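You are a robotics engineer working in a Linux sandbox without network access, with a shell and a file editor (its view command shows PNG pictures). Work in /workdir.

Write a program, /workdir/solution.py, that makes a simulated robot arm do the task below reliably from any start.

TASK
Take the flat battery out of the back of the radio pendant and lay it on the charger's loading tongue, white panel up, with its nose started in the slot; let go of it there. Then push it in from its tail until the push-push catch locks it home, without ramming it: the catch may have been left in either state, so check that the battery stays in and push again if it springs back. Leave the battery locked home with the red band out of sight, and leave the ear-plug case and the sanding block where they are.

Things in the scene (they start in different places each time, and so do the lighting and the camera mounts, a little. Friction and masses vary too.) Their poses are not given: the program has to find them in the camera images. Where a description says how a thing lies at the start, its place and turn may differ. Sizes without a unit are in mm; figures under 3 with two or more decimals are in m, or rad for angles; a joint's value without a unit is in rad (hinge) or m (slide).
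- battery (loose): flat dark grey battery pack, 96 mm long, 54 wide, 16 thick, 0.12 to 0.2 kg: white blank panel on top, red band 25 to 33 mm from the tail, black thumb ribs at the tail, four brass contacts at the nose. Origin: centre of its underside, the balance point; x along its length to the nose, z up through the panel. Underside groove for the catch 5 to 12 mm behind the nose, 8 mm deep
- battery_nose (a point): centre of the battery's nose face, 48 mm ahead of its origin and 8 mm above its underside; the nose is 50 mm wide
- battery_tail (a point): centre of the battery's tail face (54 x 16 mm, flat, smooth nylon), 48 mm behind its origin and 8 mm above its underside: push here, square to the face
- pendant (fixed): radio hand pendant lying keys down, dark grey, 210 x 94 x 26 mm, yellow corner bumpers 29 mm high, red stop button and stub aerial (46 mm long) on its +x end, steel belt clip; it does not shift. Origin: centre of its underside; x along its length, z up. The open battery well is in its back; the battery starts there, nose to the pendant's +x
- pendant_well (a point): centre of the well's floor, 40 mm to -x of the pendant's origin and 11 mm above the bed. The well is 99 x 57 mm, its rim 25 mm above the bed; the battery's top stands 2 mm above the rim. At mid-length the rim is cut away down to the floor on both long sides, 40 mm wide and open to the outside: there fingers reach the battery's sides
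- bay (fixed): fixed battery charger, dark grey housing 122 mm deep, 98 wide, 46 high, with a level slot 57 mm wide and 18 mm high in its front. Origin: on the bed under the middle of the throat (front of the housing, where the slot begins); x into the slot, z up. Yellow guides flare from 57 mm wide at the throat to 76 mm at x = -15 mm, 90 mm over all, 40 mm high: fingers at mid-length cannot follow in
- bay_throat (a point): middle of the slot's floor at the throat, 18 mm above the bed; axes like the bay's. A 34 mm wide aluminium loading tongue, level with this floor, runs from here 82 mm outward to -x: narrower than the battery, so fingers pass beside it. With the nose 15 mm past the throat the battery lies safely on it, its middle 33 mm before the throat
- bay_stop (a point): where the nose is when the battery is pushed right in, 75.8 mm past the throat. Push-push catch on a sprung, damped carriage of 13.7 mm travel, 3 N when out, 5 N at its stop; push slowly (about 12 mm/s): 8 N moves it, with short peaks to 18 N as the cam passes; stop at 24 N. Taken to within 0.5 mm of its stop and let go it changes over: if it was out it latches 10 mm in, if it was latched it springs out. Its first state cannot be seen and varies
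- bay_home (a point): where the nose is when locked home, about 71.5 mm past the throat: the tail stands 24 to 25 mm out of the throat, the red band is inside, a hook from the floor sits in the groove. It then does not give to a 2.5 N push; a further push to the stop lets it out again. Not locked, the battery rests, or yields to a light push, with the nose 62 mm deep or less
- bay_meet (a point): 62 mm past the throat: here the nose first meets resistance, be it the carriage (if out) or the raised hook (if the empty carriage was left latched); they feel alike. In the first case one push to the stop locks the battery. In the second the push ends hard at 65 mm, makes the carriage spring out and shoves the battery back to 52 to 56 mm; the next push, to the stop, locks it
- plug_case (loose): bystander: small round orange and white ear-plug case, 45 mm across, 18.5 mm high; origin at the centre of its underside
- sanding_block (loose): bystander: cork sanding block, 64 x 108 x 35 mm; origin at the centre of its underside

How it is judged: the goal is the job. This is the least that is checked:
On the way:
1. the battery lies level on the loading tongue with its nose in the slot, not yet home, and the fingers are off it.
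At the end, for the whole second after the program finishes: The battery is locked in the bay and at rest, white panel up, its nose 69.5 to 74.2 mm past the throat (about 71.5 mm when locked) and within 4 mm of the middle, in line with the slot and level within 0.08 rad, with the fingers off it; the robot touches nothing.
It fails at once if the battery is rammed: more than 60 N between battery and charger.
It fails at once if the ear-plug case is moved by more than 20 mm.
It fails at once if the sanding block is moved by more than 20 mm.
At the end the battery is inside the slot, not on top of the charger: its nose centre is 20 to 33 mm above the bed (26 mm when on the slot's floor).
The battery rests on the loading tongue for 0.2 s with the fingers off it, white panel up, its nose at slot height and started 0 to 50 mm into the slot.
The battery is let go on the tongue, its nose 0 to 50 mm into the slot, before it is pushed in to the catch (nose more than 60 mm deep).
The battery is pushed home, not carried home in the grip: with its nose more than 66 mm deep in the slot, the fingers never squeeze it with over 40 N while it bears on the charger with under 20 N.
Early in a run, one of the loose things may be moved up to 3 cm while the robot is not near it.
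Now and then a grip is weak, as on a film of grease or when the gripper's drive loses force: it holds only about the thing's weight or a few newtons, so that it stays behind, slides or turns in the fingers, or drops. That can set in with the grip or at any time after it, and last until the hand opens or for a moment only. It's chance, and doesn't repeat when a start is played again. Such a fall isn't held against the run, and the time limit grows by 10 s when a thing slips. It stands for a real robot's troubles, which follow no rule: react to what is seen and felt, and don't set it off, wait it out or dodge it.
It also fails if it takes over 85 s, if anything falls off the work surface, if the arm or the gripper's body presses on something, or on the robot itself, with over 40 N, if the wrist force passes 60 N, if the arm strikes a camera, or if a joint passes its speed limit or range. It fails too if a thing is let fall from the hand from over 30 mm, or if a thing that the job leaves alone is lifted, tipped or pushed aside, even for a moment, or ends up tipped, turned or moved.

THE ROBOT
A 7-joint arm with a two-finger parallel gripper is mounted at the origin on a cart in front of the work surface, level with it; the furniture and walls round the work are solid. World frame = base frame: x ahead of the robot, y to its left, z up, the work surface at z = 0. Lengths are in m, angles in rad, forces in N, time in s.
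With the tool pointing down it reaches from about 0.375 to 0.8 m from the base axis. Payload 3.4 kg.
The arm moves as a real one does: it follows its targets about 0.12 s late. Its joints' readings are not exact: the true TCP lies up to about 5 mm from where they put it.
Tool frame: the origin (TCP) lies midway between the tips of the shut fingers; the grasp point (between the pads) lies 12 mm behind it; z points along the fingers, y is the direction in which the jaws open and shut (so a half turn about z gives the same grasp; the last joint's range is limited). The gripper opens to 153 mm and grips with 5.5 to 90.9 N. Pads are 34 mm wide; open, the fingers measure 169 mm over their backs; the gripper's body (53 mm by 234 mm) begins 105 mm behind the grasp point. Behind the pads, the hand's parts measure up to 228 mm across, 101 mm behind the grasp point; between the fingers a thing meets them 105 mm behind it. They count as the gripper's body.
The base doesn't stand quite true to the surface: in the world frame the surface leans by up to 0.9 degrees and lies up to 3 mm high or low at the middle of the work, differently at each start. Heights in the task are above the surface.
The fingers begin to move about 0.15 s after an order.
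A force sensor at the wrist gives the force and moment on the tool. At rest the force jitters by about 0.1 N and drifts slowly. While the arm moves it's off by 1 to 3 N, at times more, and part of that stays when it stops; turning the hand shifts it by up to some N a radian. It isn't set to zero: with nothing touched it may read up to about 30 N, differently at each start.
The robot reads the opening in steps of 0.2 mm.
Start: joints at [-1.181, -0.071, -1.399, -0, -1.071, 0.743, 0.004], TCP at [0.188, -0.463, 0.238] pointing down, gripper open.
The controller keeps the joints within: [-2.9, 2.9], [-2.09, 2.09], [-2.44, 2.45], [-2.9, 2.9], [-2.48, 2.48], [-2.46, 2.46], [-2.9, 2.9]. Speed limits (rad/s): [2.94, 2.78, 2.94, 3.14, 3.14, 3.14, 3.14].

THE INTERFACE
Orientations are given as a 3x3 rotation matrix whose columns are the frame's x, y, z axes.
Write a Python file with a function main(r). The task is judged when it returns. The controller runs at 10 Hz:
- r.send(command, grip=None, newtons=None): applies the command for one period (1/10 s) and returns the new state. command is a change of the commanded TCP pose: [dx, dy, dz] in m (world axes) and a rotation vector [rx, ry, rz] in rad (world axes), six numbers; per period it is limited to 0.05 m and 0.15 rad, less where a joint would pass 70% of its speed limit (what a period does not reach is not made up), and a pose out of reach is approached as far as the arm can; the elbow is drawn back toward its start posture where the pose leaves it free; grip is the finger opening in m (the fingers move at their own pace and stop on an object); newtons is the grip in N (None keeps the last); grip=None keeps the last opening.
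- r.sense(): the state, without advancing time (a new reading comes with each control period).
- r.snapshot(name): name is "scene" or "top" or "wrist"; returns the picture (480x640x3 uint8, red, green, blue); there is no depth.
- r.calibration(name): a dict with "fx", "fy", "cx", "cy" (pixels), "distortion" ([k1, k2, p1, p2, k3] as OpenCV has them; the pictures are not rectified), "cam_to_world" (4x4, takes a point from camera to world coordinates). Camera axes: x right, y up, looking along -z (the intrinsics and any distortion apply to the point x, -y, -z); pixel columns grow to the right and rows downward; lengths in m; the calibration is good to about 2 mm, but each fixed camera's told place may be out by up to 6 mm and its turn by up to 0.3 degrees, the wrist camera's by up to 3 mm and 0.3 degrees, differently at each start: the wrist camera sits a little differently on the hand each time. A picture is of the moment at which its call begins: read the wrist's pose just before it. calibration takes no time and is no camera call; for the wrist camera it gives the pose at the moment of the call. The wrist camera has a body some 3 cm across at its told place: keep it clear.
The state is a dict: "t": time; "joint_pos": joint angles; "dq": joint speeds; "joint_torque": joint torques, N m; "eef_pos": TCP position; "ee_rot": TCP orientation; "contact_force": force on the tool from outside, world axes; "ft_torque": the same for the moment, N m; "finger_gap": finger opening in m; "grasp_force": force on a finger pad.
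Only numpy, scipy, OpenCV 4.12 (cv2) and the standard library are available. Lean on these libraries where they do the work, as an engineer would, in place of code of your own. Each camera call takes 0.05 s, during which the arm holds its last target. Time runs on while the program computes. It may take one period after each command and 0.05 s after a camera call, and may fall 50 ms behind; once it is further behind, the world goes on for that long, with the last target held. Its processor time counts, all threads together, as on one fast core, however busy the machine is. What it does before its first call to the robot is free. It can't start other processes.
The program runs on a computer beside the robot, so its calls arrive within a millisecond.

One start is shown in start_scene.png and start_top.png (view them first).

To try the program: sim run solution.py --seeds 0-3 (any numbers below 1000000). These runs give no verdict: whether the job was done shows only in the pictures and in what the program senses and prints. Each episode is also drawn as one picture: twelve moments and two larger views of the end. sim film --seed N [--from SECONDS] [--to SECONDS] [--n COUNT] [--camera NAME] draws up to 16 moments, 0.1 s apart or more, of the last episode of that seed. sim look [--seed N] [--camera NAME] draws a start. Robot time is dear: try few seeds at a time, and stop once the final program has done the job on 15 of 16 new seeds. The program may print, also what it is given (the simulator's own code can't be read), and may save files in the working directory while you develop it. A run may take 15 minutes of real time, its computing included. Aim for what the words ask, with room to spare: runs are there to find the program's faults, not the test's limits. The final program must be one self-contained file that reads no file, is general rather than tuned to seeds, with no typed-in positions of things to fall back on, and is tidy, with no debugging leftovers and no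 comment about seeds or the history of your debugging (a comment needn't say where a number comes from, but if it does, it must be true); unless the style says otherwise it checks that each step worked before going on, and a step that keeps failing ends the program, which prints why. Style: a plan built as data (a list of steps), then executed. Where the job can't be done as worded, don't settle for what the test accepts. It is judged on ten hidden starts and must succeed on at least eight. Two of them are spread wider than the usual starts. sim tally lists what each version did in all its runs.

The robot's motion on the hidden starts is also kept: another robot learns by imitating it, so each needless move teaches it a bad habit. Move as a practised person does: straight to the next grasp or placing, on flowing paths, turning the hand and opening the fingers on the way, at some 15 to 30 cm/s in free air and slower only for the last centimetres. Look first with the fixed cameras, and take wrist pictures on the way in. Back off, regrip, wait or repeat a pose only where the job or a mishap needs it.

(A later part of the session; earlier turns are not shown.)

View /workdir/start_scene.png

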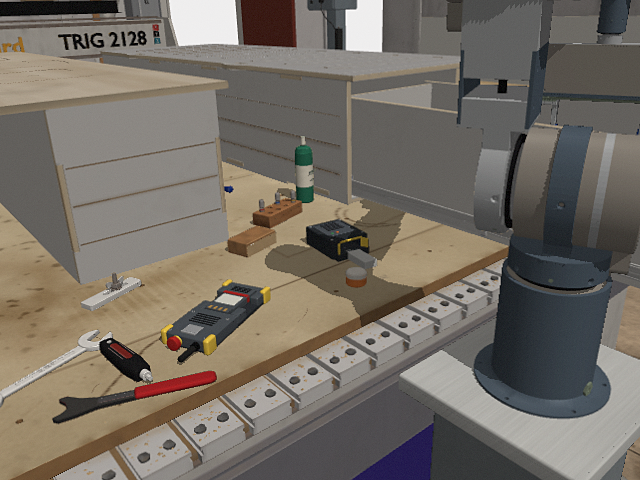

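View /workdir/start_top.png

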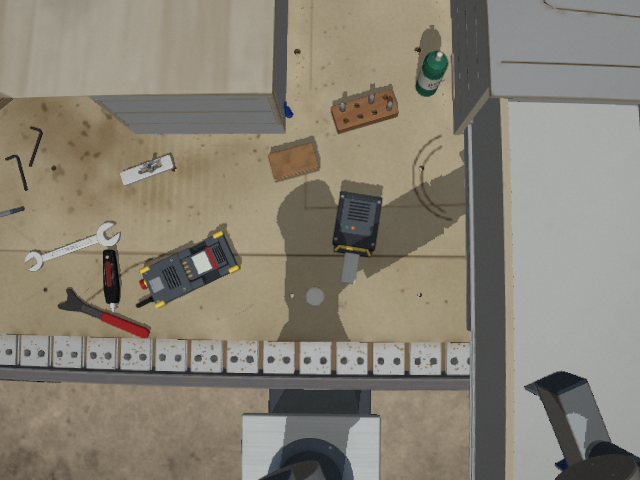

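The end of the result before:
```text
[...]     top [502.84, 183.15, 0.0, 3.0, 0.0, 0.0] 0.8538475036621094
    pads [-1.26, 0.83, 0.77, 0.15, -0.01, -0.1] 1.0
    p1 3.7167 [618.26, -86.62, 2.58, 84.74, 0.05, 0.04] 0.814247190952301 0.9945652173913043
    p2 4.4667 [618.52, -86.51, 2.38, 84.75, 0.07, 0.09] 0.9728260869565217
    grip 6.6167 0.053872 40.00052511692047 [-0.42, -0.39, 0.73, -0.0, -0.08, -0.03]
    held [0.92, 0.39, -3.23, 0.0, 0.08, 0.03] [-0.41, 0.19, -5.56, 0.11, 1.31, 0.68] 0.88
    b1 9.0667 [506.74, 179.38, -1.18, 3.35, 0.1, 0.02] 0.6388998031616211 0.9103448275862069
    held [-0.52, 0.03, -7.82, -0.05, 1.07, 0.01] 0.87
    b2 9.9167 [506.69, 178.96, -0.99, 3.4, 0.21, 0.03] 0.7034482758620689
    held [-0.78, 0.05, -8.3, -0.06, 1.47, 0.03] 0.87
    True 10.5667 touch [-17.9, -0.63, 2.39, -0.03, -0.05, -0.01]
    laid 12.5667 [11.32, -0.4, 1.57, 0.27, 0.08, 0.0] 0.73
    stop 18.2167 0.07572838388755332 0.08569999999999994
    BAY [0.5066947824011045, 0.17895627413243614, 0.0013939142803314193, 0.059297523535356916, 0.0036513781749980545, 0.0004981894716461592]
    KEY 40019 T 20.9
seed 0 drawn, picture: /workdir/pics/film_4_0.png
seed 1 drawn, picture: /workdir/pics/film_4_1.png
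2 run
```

```bash
cd /workdir; cat > lg.py <<'E'
import sys,pickle,numpy as np
np.set_printoptions(precision=1,suppress=True,linewidth=200,sign=' ',floatmode='fixed')
log,pics=pickle.load(open('d/run_%s.pkl'%sys.argv[1],'rb'));a,b=map(float,sys.argv[2:4])
p=pics[0][1]['eef_pos'].copy();f0=None
sel=[s for c,g,s in log if s['t']<=b][-1];R=sel['ee_rot']@np.diag([-1,1,-1]);o=sel['eef_pos']*[1,1,0]
for c,g,s in log:
    p=p+c[:3]
    if a<=s['t']<=b:
        if f0 is None:f0=s['contact_force']
        print('%.2f'%s['t'],(s['eef_pos']-o)@R*1e3,'cmd-meas',(p-s['eef_pos'])@R*1e3,'F',(s['contact_force']-f0)@R,'gap %.1f gf %.1f'%(s['finger_gap']*1e3,s['grasp_force']))
E
python3 lg.py 77485 9.8 12; python3 lg.py 40019 4.4 20.2
```

View /workdir/pics/film_4_1.png

```text
9.89 [  2.5  16.3  67.9] cmd-meas [-0.3 -8.7 -1.6] F [ 0.0  0.0  0.0] gap 53.9 gf 39.9
10.04 [  2.3   6.1  67.7] cmd-meas [-1.0 -5.2 -1.9] F [ 0.8  1.5  0.2] gap 53.9 gf 39.9
10.14 [  2.2   2.1  67.1] cmd-meas [-2.3 -2.0 -2.9] F [ 1.3  1.1 -0.0] gap 53.9 gf 39.9
10.24 [  0.7   0.0  65.4] cmd-meas [-2.0  0.1 -4.0] F [ 0.6  0.8  1.0] gap 53.9 gf 39.9
10.34 [-1.4 -0.4 62.3] cmd-meas [-1.0  0.5 -5.0] F [ 1.0  0.7  0.3] gap 53.9 gf 39.9
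10.44 [-2.6 -0.4 58.0] cmd-meas [-0.0  0.5 -6.5] F [ 0.5  1.5  0.8] gap 53.9 gf 39.9
10.54 [-2.7 -0.2 52.8] cmd-meas [ 0.6  0.3 -7.8] F [ 1.6  0.9  0.9] gap 53.9 gf 39.9
10.64 [-2.1 -0.1 46.7] cmd-meas [ 0.4  0.2 -7.5] F [ 1.6  0.0  0.5] gap 53.9 gf 39.9
10.74 [-1.6 -0.0 40.4] cmd-meas [ 0.3  0.1 -5.8] F [ 1.6  0.5  0.5] gap 53.9 gf 39.9
10.89 [-1.7  0.0 34.2] cmd-meas [ 0.8  0.1 -3.9] F [ 1.0  0.7  0.5] gap 53.9 gf 39.9
10.99 [-0.4  0.2 31.7] cmd-meas [-0.2  0.0 -3.1] F [ 1.2  1.0  0.2] gap 53.9 gf 39.9
11.09 [-0.4 -0.1 29.6] cmd-meas [-0.1  0.3 -1.9] F [ 1.2  0.7  0.2] gap 53.9 gf 39.9
11.19 [-0.3 -0.4 28.5] cmd-meas [-0.1  0.7 -1.7] F [ 0.7  0.9  0.2] gap 53.9 gf 39.9
11.29 [ 0.1 -0.2 27.7] cmd-meas [-0.4  0.6 -2.1] F [ 0.9  0.7  0.2] gap 53.9 gf 39.9
11.39 [ 0.2 -0.1 26.7] cmd-meas [-0.5  0.5 -2.2] F [ 1.0  0.8  0.6] gap 53.9 gf 39.9
11.49 [ 0.0 -0.1 25.4] cmd-meas [-0.4  0.4 -2.1] F [ 0.9  1.0 -0.0] gap 53.9 gf 39.9
11.59 [ 0.2 -0.1 24.7] cmd-meas [-0.6  0.4 -2.6] F [-1.7  0.6 21.8] gap 53.9 gf 39.9
11.69 [  0.5   0.0  24.7] cmd-meas [-0.9  0.3 -1.9] F [-1.7  0.4 21.1] gap 53.9 gf 39.9
4.47 [ 155.7 -311.5   69.5] cmd-meas [ -0.8   0.5 -11.0] F [ 0.0  0.0  0.0] gap 76.1 gf 0.0
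4.62 [ 153.6 -310.9   57.1] cmd-meas [ 1.4 -0.0 -8.3] F [-0.6  0.0  0.2] gap 76.1 gf 0.0
4.72 [ 155.2 -311.5   51.0] cmd-meas [-0.1  0.5 -7.4] F [ 0.4 -0.6  0.0] gap 76.1 gf 0.0
4.82 [ 155.0 -311.4   44.7] cmd-meas [ 0.3  0.5 -5.4] F [-0.3  0.0 -0.4] gap 76.1 gf 0.0
4.92 [ 154.9 -311.5   40.1] cmd-meas [ 0.4  0.6 -4.0] F [-0.4 -0.0 -0.5] gap 76.1 gf 0.0
5.02 [ 155.2 -311.6   37.0] cmd-meas [ 0.1  0.8 -3.9] F [-0.4 -0.4  0.3] gap 76.1 gf 0.0
5.12 [ 155.7 -311.8   34.3] cmd-meas [-0.3  0.9 -4.9] F [-0.2 -0.2  0.3] gap 76.1 gf 0.0
5.22 [ 155.8 -311.8   30.9] cmd-meas [-0.5  1.0 -5.3] F [-0.2  0.1  0.1] gap 76.1 gf 0.0
5.32 [ 155.5 -311.6   26.9] cmd-meas [-0.2  0.7 -4.4] F [-0.6 -0.3  0.3] gap 76.1 gf 0.0
5.42 [ 155.2 -311.4   23.2] cmd-meas [ 0.2  0.5 -3.3] F [-0.2 -0.3 -0.5] gap 76.1 gf 0.0
5.52 [ 155.2 -311.3   20.6] cmd-meas [ 0.2  0.4 -2.5] F [-0.3 -0.2  0.3] gap 76.1 gf 0.0
5.62 [ 155.4 -311.3   18.9] cmd-meas [ 0.0  0.4 -1.9] F [-0.4  0.1 -0.1] gap 76.1 gf 0.0
5.72 [ 155.5 -311.3   17.8] cmd-meas [-0.1  0.4 -1.4] F [-0.4 -0.1 -0.2] gap 76.1 gf 0.0
5.82 [ 155.5 -311.3   17.3] cmd-meas [-0.1  0.4 -0.8] F [-0.4 -0.2 -0.1] gap 76.1 gf 0.0
5.92 [ 155.6 -311.3   17.2] cmd-meas [-0.2  0.4 -0.8] F [-0.4 -0.3 -0.0] gap 76.1 gf 0.0
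6.02 [ 155.7 -311.3   17.2] cmd-meas [-0.3  0.5 -0.8] F [-0.3 -0.0  0.0] gap 71.2 gf 0.0
6.12 [ 155.7 -311.3   17.2] cmd-meas [-0.3  0.5 -0.7] F [-0.5 -0.0  1.4] gap 53.9 gf 40.0
6.22 [ 155.7 -311.4   17.2] cmd-meas [-0.3  0.5 -0.7] F [-0.6 -0.1  2.4] gap 53.9 gf 40.0
6.32 [ 155.7 -311.3   17.2] cmd-meas [-0.3  0.5 -0.7] F [-0.4 -0.3  3.5] gap 53.9 gf 40.0
6.42 [ 155.7 -311.3   17.2] cmd-meas [-0.3  0.5 -0.7] F [-0.1 -0.3  3.4] gap 53.9 gf 40.0
6.52 [ 155.7 -311.4   17.2] cmd-meas [-0.3  0.5 -0.7] F [-0.2 -0.3  3.5] gap 53.9 gf 40.0
6.62 [ 155.7 -311.3   17.2] cmd-meas [-0.3  0.5 -0.7] F [-0.0 -0.3  3.6] gap 53.9 gf 40.0
6.72 [ 155.7 -311.3   17.2] cmd-meas [-0.3  0.5  0.1] F [ 0.2 -0.6  1.5] gap 53.9 gf 40.0
6.82 [ 155.3 -311.2   17.2] cmd-meas [ 0.1  0.3  2.5] F [-0.1 -0.1 -2.1] gap 53.9 gf 40.0
6.92 [ 154.4 -311.0   18.5] cmd-meas [ 1.0  0.1  5.4] F [ 0.4  0.1 -2.7] gap 53.9 gf 40.0
7.02 [ 154.5 -311.0   22.9] cmd-meas [ 0.9  0.2  6.9] F [-0.4 -0.2 -2.0] gap 53.9 gf 40.0
7.12 [ 155.0 -311.2   29.5] cmd-meas [ 0.3  0.3  7.8] F [-0.8  0.9 -1.4] gap 53.9 gf 40.0
7.22 [ 155.4 -311.2   37.5] cmd-meas [-1.0  1.9  8.1] F [-0.0 -0.1 -2.2] gap 53.9 gf 40.0
7.32 [ 155.1 -309.8   46.0] cmd-meas [-3.2  5.5  7.1] F [-0.4 -1.4 -1.5] gap 53.9 gf 40.0
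7.47 [ 152.8 -303.9   56.3] cmd-meas [-7.9 12.9  4.9] F [ 1.6 -2.2 -0.5] gap 53.9 gf 40.0
7.57 [ 146.4 -293.6   61.5] cmd-meas [-8.3 15.7  3.0] F [-0.8 -1.3 -1.8] gap 53.9 gf 40.0
7.67 [ 139.3 -279.9   65.9] cmd-meas [-9.6 18.2  0.3] F [-0.3 -2.4 -1.3] gap 53.9 gf 40.0
7.77 [ 131.0 -263.9   68.0] cmd-meas [-11.3  21.4  -1.6] F [ 0.3 -2.0 -0.2] gap 53.9 gf 40.0
7.87 [ 121.2 -245.4   68.3] cmd-meas [-11.6  22.3  -1.9] F [-0.6 -0.1 -1.8] gap 53.9 gf 40.0
7.97 [ 110.4 -225.7   68.0] cmd-meas [-11.0  22.2  -1.6] F [ 1.0  0.5 -1.2] gap 53.9 gf 40.0
8.07 [ 100.0 -206.1   67.8] cmd-meas [-10.8  22.1  -1.5] F [-0.8  1.7 -1.9] gap 53.9 gf 40.0
8.17 [  90.0 -186.5   67.9] cmd-meas [-10.9  22.1  -1.5] F [ 1.0 -1.0 -1.7] gap 53.9 gf 40.0
8.27 [  79.9 -167.0   67.9] cmd-meas [-10.9  22.1  -1.6] F [ 0.3 -0.3 -1.5] gap 53.9 gf 40.0
8.37 [  69.8 -147.5   67.9] cmd-meas [-11.0  22.1  -1.6] F [ 0.4 -0.3 -0.8] gap 53.9 gf 40.0
8.47 [  59.6 -127.9   67.9] cmd-meas [-11.0  22.0  -1.6] F [ 1.5 -0.7 -2.6] gap 53.9 gf 40.0
8.57 [  49.5 -108.3   67.8] cmd-meas [-11.0  21.9  -1.6] F [ 1.1 -0.4 -2.3] gap 53.9 gf 40.0
8.67 [ 39.4 -88.7  67.8] cmd-meas [-11.0  21.8  -1.6] F [ 0.5 -0.2 -2.2] gap 53.9 gf 40.0
8.77 [ 29.2 -69.0  67.8] cmd-meas [-10.9  21.5  -1.6] F [ 1.8 -1.3 -1.7] gap 53.9 gf 17.7
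8.87 [ 19.2 -49.7  67.8] cmd-meas [-9.7 19.1 -1.6] F [ 0.7 -1.6 -1.7] gap 53.7 gf 40.0
8.97 [ 10.1 -32.3  67.8] cmd-meas [-7.7 15.4 -1.6] F [ 0.9 -1.4 -1.7] gap 53.7 gf 40.0
9.07 [  2.8 -18.1  67.8] cmd-meas [-5.8 11.6 -1.6] F [ 1.3 -0.7 -1.7] gap 53.7 gf 40.0
9.22 [-3.9 -5.0 67.8] cmd-meas [-3.3  7.5 -1.8] F [ 1.8 -1.4 -1.0] gap 53.7 gf 40.0
9.32 [-6.3  0.9 67.6] cmd-meas [-0.6  2.8 -2.7] F [ 1.5 -0.7 -1.7] gap 53.7 gf 40.0
9.42 [-7.4  3.8 66.5] cmd-meas [ 2.0 -1.1 -4.1] F [ 0.8 -0.6 -1.5] gap 53.7 gf 40.0
9.52 [-5.6  3.1 64.1] cmd-meas [ 2.0 -1.4 -5.4] F [ 1.2 -1.2 -1.2] gap 53.7 gf 40.0
9.62 [-3.4  1.7 60.4] cmd-meas [ 1.1 -0.5 -7.2] F [ 1.2 -1.5 -0.7] gap 53.7 gf 40.0
9.72 [-2.2  0.7 54.7] cmd-meas [ 0.5  0.5 -8.0] F [ 1.8 -1.7 -1.0] gap 53.7 gf 40.0
9.82 [-1.8  0.5 47.9] cmd-meas [ 0.7  0.8 -7.0] F [ 2.2 -1.6 -0.9] gap 53.7 gf 40.0
9.92 [-1.6  0.4 41.5] cmd-meas [ 1.0  0.8 -5.2] F [ 1.3 -1.3 -1.8] gap 53.7 gf 40.0
10.07 [-1.2  0.5 35.8] cmd-meas [ 1.1  0.7 -3.9] F [ 1.6 -1.4 -1.6] gap 53.7 gf 40.0
10.17 [  0.3   0.9  33.6] cmd-meas [-0.2  0.1 -3.2] F [ 1.8 -1.1 -0.8] gap 53.7 gf 40.0
10.27 [  0.2   0.7  31.4] cmd-meas [-0.1  0.3 -1.9] F [ 1.8 -1.6 -1.3] gap 53.7 gf 40.0
10.37 [  0.1   0.4  29.9] cmd-meas [ 0.1  0.4 -1.5] F [ 1.5 -1.5 -1.4] gap 53.7 gf 40.0
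10.47 [  0.1   0.2  28.9] cmd-meas [ 0.1  0.6 -1.5] F [ 1.6 -1.5 -1.4] gap 53.7 gf 40.0
10.57 [  0.3   0.1  27.9] cmd-meas [-0.1  0.6 -1.8] F [ 1.1 -1.4  1.4] gap 53.7 gf 40.0
10.67 [  0.6   0.2  27.8] cmd-meas [-0.3  0.6 -1.1] F [-0.4 -1.6 12.3] gap 53.7 gf 40.0
10.77 [  0.7   0.2  27.9] cmd-meas [-0.2  0.5 -0.2] F [ 0.6 -1.6  5.5] gap 53.7 gf 40.0
10.87 [  0.9   0.3  28.1] cmd-meas [ 0.5  0.5  0.2] F [ 1.1 -1.3 -1.0] gap 53.7 gf 40.0
10.97 [  1.4   0.4  28.6] cmd-meas [ 1.4  0.3 -0.4] F [ 1.3 -1.3 -1.1] gap 53.7 gf 40.0
11.07 [  3.0   0.6  29.0] cmd-meas [ 1.9  0.2 -0.8] F [ 1.1 -1.2 -1.1] gap 53.7 gf 40.0
11.17 [  5.0   0.5  29.0] cmd-meas [ 2.5  0.2 -0.8] F [ 1.5 -1.6 -1.4] gap 53.7 gf 40.0
11.27 [  7.5   0.4  28.9] cmd-meas [ 3.1  0.3 -0.6] F [ 1.5 -1.4 -1.6] gap 53.7 gf 40.0
11.37 [ 10.7   0.3  28.8] cmd-meas [ 3.5  0.4 -0.6] F [ 1.7 -1.2 -1.2] gap 53.7 gf 40.0
11.47 [ 14.2   0.2  28.9] cmd-meas [ 3.5  0.5 -0.6] F [ 1.9 -1.6 -1.8] gap 53.7 gf 40.0
11.57 [ 17.0   0.0  28.8] cmd-meas [ 4.0  0.7 -0.5] F [-2.7 -0.5 -2.5] gap 53.7 gf 40.0
11.67 [17.1 -0.7 28.2] cmd-meas [ 6.7  1.4  0.0] F [-10.0  -0.7   6.2] gap 53.7 gf 40.0
11.77 [19.7 -0.4 28.1] cmd-meas [ 6.3  1.1  0.2] F [ 0.6 -1.1 -9.8] gap 53.7 gf 40.0
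11.87 [ 24.5   0.2  28.1] cmd-meas [ 3.2  0.5  0.2] F [-0.2 -1.2 -6.2] gap 53.7 gf 40.0
11.97 [ 26.5   0.2  28.1] cmd-meas [ 2.2  0.5  0.1] F [ 0.2 -1.6 -8.4] gap 53.7 gf 40.0
12.07 [ 27.6   0.1  28.1] cmd-meas [ 1.6  0.6  0.1] F [ -0.1  -1.4 -10.6] gap 53.7 gf 40.0
12.17 [ 28.2   0.1  28.1] cmd-meas [ 1.0  0.6  0.1] F [ -0.2  -1.3 -12.7] gap 53.7 gf 40.0
12.27 [ 28.3   0.1  28.2] cmd-meas [ 0.9  0.6  0.1] F [ -0.2  -1.2 -14.4] gap 53.7 gf 40.0
12.37 [ 29.6   0.3  28.7] cmd-meas [-0.4  0.5 -0.4] F [ 1.1 -1.7 -1.2] gap 58.6 gf 0.0
12.47 [ 31.5   0.7  30.1] cmd-meas [-2.3  0.1 -1.9] F [ 1.5 -1.2  0.5] gap 68.4 gf 0.0
12.57 [ 31.9   0.8  30.5] cmd-meas [-2.7 -0.0 -2.2] F [ 1.5 -1.4  0.2] gap 69.9 gf 0.0
12.72 [ 31.6   0.7  30.5] cmd-meas [-3.5  0.1 -2.3] F [ 1.4 -1.5  0.4] gap 70.1 gf 0.0
12.82 [ 30.3   0.3  30.5] cmd-meas [-5.5  0.4 -2.5] F [ 2.1 -1.3  0.3] gap 70.1 gf 0.0
12.92 [26.7 -0.1 29.7] cmd-meas [-7.2  0.9 -2.0] F [ 2.4 -1.4  0.7] gap 70.1 gf 0.0
13.02 [20.5 -0.2 28.7] cmd-meas [-8.6  0.9 -1.5] F [ 1.6 -1.9  0.2] gap 70.1 gf 0.0
13.12 [12.5 -0.0 27.9] cmd-meas [-10.3   0.8  -1.3] F [ 2.0 -0.6  0.5] gap 70.1 gf 0.0
13.22 [  2.7   0.2  27.3] cmd-meas [-12.4   0.6  -1.5] F [ 3.0 -1.9  0.8] gap 70.1 gf 0.0
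13.32 [-8.8  0.3 26.6] cmd-meas [-12.0   0.5  -1.5] F [ 2.4 -0.6 -0.1] gap 70.1 gf 0.0
13.42 [-20.2   0.3  25.8] cmd-meas [-9.6  0.5 -1.3] F [ 1.0 -1.9 -0.4] gap 70.1 gf 0.0
13.52 [-29.4   0.3  25.2] cmd-meas [-7.2  0.4 -1.1] F [ 1.2 -1.5 -0.1] gap 70.1 gf 0.0
13.62 [-36.1   0.4  24.9] cmd-meas [-5.3  0.3 -1.1] F [ 1.1 -1.6 -0.1] gap 70.1 gf 0.0
13.72 [-40.6   0.5  24.7] cmd-meas [-3.3  0.3 -1.0] F [ 1.0 -1.6 -0.3] gap 70.1 gf 0.0
13.82 [-43.2   0.4  24.5] cmd-meas [-1.2  0.3 -0.8] F [ 1.7 -1.7 -0.4] gap 65.2 gf 0.0
13.92 [-43.9   0.4  24.3] cmd-meas [-0.4  0.4 -0.7] F [ 1.5 -1.2  0.0] gap 45.9 gf 0.0
14.02 [-43.9   0.4  24.3] cmd-meas [-0.4  0.4 -0.7] F [ 1.7 -1.4 -0.2] gap 24.0 gf 0.0
14.12 [-43.9   0.4  24.3] cmd-meas [-0.4  0.4 -0.7] F [ 1.7 -1.4 -0.1] gap 13.5 gf 0.0
14.22 [-44.0   0.4  24.2] cmd-meas [ 0.0  0.4 -0.6] F [ 1.7 -1.4 -0.3] gap 12.2 gf 0.0
14.32 [-43.9   0.4  24.2] cmd-meas [ 0.9  0.4 -0.6] F [ 1.5 -1.4  0.0] gap 12.0 gf 0.0
14.42 [-43.4   0.6  24.1] cmd-meas [ 2.1  0.2 -0.5] F [ 1.2 -1.4 -0.4] gap 12.0 gf 0.0
14.52 [-41.8   0.7  24.2] cmd-meas [ 2.8  0.1 -0.6] F [ 1.2 -1.1 -0.1] gap 12.0 gf 0.0
14.62 [-39.2   0.7  24.3] cmd-meas [ 3.1  0.1 -0.7] F [ 1.5 -1.1 -0.1] gap 12.0 gf 0.0
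14.72 [-36.1   0.6  24.3] cmd-meas [ 3.7  0.2 -0.7] F [ 1.3 -1.5  0.2] gap 12.0 gf 0.0
14.82 [-32.6   0.4  24.3] cmd-meas [ 4.2  0.3 -0.6] F [ 1.2 -1.6 -0.1] gap 12.0 gf 0.1
14.92 [-28.5   0.4  24.2] cmd-meas [ 4.2  0.4 -0.6] F [ 1.3 -1.2 -0.0] gap 12.0 gf 0.1
15.02 [-24.5   0.4  24.3] cmd-meas [ 4.1  0.4 -0.6] F [ 1.2 -2.1  0.0] gap 12.0 gf 0.1
15.12 [-20.5   0.4  24.2] cmd-meas [ 4.2  0.4 -0.6] F [ 1.0 -1.4 -0.1] gap 12.0 gf 0.1
15.22 [-16.6   0.4  24.2] cmd-meas [ 4.2  0.4 -0.6] F [ 0.9 -1.3 -0.6] gap 12.0 gf 0.1
15.32 [-12.6   0.4  24.3] cmd-meas [ 4.2  0.4 -0.6] F [ 1.4 -1.0 -0.6] gap 12.0 gf 0.1
15.42 [-8.6  0.4 24.3] cmd-meas [ 4.2  0.4 -0.6] F [ 1.6 -1.7  0.4] gap 12.0 gf 0.1
15.52 [-4.6  0.4 24.3] cmd-meas [ 4.1  0.4 -0.7] F [ 1.3 -1.0  0.1] gap 12.0 gf 0.1
15.62 [-0.7  0.4 24.3] cmd-meas [ 3.6  0.3 -0.7] F [ 1.2 -1.4 -0.1] gap 12.0 gf 0.1
15.72 [  2.8   0.4  24.3] cmd-meas [ 3.1  0.3 -0.7] F [ 1.4 -1.2 -0.4] gap 12.0 gf 0.1
15.82 [  5.7   0.4  24.3] cmd-meas [ 2.6  0.3 -0.6] F [ 1.4 -1.4 -0.5] gap 12.0 gf 0.1
15.92 [  8.2   0.4  24.3] cmd-meas [ 2.2  0.3 -0.7] F [ 1.6 -1.2 -0.1] gap 12.0 gf 0.1
16.02 [ 10.2   0.4  24.3] cmd-meas [ 1.7  0.3 -0.6] F [ 1.4 -1.5  0.0] gap 12.0 gf 0.1
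16.12 [ 11.8   0.4  24.3] cmd-meas [ 1.3  0.3 -0.7] F [ 1.1 -1.6 -0.3] gap 12.0 gf 0.1
16.22 [ 13.1   0.4  24.3] cmd-meas [ 1.3  0.3 -0.7] F [ 1.1 -1.6 -0.1] gap 12.0 gf 0.1
16.32 [ 14.2   0.4  24.3] cmd-meas [ 1.3  0.3 -0.6] F [ 1.5 -1.1  0.0] gap 12.0 gf 0.1
16.42 [ 14.5   0.2  24.2] cmd-meas [ 2.3  0.6 -0.5] F [-2.0 -0.7  0.6] gap 12.0 gf 1.7
16.52 [ 15.3   0.1  24.0] cmd-meas [ 2.6  0.7 -0.4] F [-2.9 -1.5  1.0] gap 12.0 gf 2.0
16.62 [ 16.7   0.1  24.0] cmd-meas [ 2.4  0.6 -0.4] F [-2.7 -1.5  0.4] gap 12.0 gf 2.2
16.72 [ 18.1   0.2  24.0] cmd-meas [ 2.2  0.6 -0.3] F [-3.4 -1.5  0.1] gap 12.0 gf 2.4
16.82 [ 19.5   0.2  24.0] cmd-meas [ 2.1  0.6 -0.4] F [-3.8 -1.7 -0.7] gap 12.0 gf 2.5
16.92 [ 20.7   0.2  24.0] cmd-meas [ 2.0  0.6 -0.3] F [-3.5 -1.8 -0.6] gap 12.0 gf 2.6
17.02 [ 21.8   0.2  24.0] cmd-meas [ 2.1  0.6 -0.3] F [-4.0 -1.4 -0.6] gap 12.0 gf 2.8
17.12 [ 23.0   0.2  24.0] cmd-meas [ 2.1  0.6 -0.3] F [-3.8 -1.4 -0.8] gap 12.0 gf 2.7
17.22 [ 24.3   0.2  24.0] cmd-meas [ 2.0  0.5 -0.3] F [-3.6 -1.6 -1.0] gap 12.0 gf 2.6
17.32 [ 25.5   0.2  24.0] cmd-meas [ 2.0  0.6 -0.3] F [-3.7 -1.5 -1.0] gap 12.0 gf 2.6
17.42 [ 26.7   0.2  24.0] cmd-meas [ 2.0  0.5 -0.3] F [-3.7 -1.5 -1.1] gap 12.0 gf 2.5
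17.52 [ 27.7   0.2  23.9] cmd-meas [ 2.3  0.6 -0.3] F [-4.4 -0.4 -0.8] gap 12.0 gf 3.0
17.62 [ 28.2   0.1  23.9] cmd-meas [ 2.9  0.7 -0.3] F [-7.2  0.5  1.7] gap 12.0 gf 4.3
17.72 [28.3 -0.0 23.8] cmd-meas [ 4.1  0.8 -0.2] F [-9.6  0.4  2.8] gap 12.0 gf 5.6
17.82 [28.3 -0.2 23.6] cmd-meas [ 5.2  1.0  0.0] F [-12.2   0.3   3.6] gap 12.0 gf 6.8
17.92 [28.3 -0.3 23.4] cmd-meas [ 6.4  1.1  0.2] F [-14.1   0.5   4.6] gap 12.0 gf 8.0
18.02 [28.3 -0.5 23.2] cmd-meas [ 7.6  1.3  0.5] F [-16.9   0.5   5.4] gap 12.0 gf 9.2
18.12 [28.3 -0.6 23.0] cmd-meas [ 8.8  1.4  0.7] F [-19.0   0.4   6.3] gap 12.0 gf 10.4
18.22 [28.4 -0.8 22.8] cmd-meas [ 10.0   1.6   0.9] F [-21.5   0.6   7.5] gap 12.0 gf 11.7
18.32 [28.4 -0.9 22.6] cmd-meas [ 9.5  1.7  1.1] F [-23.5   0.6   8.0] gap 12.0 gf 12.6
18.42 [28.4 -0.9 22.5] cmd-meas [ 8.0  1.7  1.1] F [-22.0   0.7   6.6] gap 12.0 gf 11.8
18.52 [28.4 -0.9 22.5] cmd-meas [ 5.5  1.7  1.1] F [-19.0   1.0   3.1] gap 12.0 gf 10.3
18.62 [28.3 -0.7 22.6] cmd-meas [ 2.6  1.5  1.1] F [-12.0  -1.6  -0.6] gap 12.0 gf 6.9
18.72 [28.2 -0.6 23.0] cmd-meas [-0.4  1.4  0.7] F [-6.3 -2.4 -1.3] gap 12.0 gf 3.9
18.82 [27.7 -0.3 23.7] cmd-meas [-2.9  1.1 -0.1] F [-3.1 -2.3 -1.2] gap 12.0 gf 2.4
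18.92 [25.5 -0.1 24.1] cmd-meas [-3.7  0.9 -0.5] F [-2.3 -1.8 -1.1] gap 12.0 gf 2.0
19.02 [ 23.8   0.3  24.4] cmd-meas [-5.0  0.4 -0.8] F [ 1.7 -1.5 -0.3] gap 12.0 gf 0.1
19.12 [ 21.3   0.6  24.9] cmd-meas [-5.4  0.2 -1.2] F [ 1.4 -1.7 -0.3] gap 12.0 gf 0.0
19.22 [ 17.5   0.5  24.8] cmd-meas [-4.7  0.2 -1.2] F [ 1.8 -1.6  0.2] gap 12.0 gf 0.0
19.32 [ 13.9   0.4  24.6] cmd-meas [-4.1  0.3 -0.9] F [ 2.0 -1.8 -0.1] gap 12.0 gf 0.0
19.42 [ 10.5   0.4  24.4] cmd-meas [-3.7  0.4 -0.7] F [ 1.7 -1.5 -0.0] gap 12.0 gf 0.0
19.52 [  7.4   0.3  24.3] cmd-meas [-3.5  0.4 -0.7] F [ 1.6 -1.3  0.0] gap 12.0 gf 0.0
19.62 [  4.5   0.3  24.3] cmd-meas [-2.6  0.5 -0.7] F [ 1.2 -1.3  0.1] gap 12.0 gf 0.0
19.72 [  2.2   0.3  24.3] cmd-meas [-1.4  0.5 -0.7] F [ 1.1 -1.5  0.2] gap 12.0 gf 0.0
19.82 [  1.1   0.3  24.3] cmd-meas [-0.4  0.5 -0.7] F [ 1.6 -1.5 -0.0] gap 12.0 gf 0.0
19.97 [  0.8   0.3  24.3] cmd-meas [-0.2  0.5  0.5] F [ 1.8 -1.2 -0.1] gap 12.0 gf 0.0
20.07 [  0.5   0.2  24.9] cmd-meas [ 0.2  0.6  3.7] F [ 1.2 -1.5 -0.2] gap 12.0 gf 0.0
20.17 [-0.1 -0.0 28.2] cmd-meas [ 0.7  0.8  6.7] F [ 1.5 -1.2 -0.4] gap 12.0 gf 0.0
```

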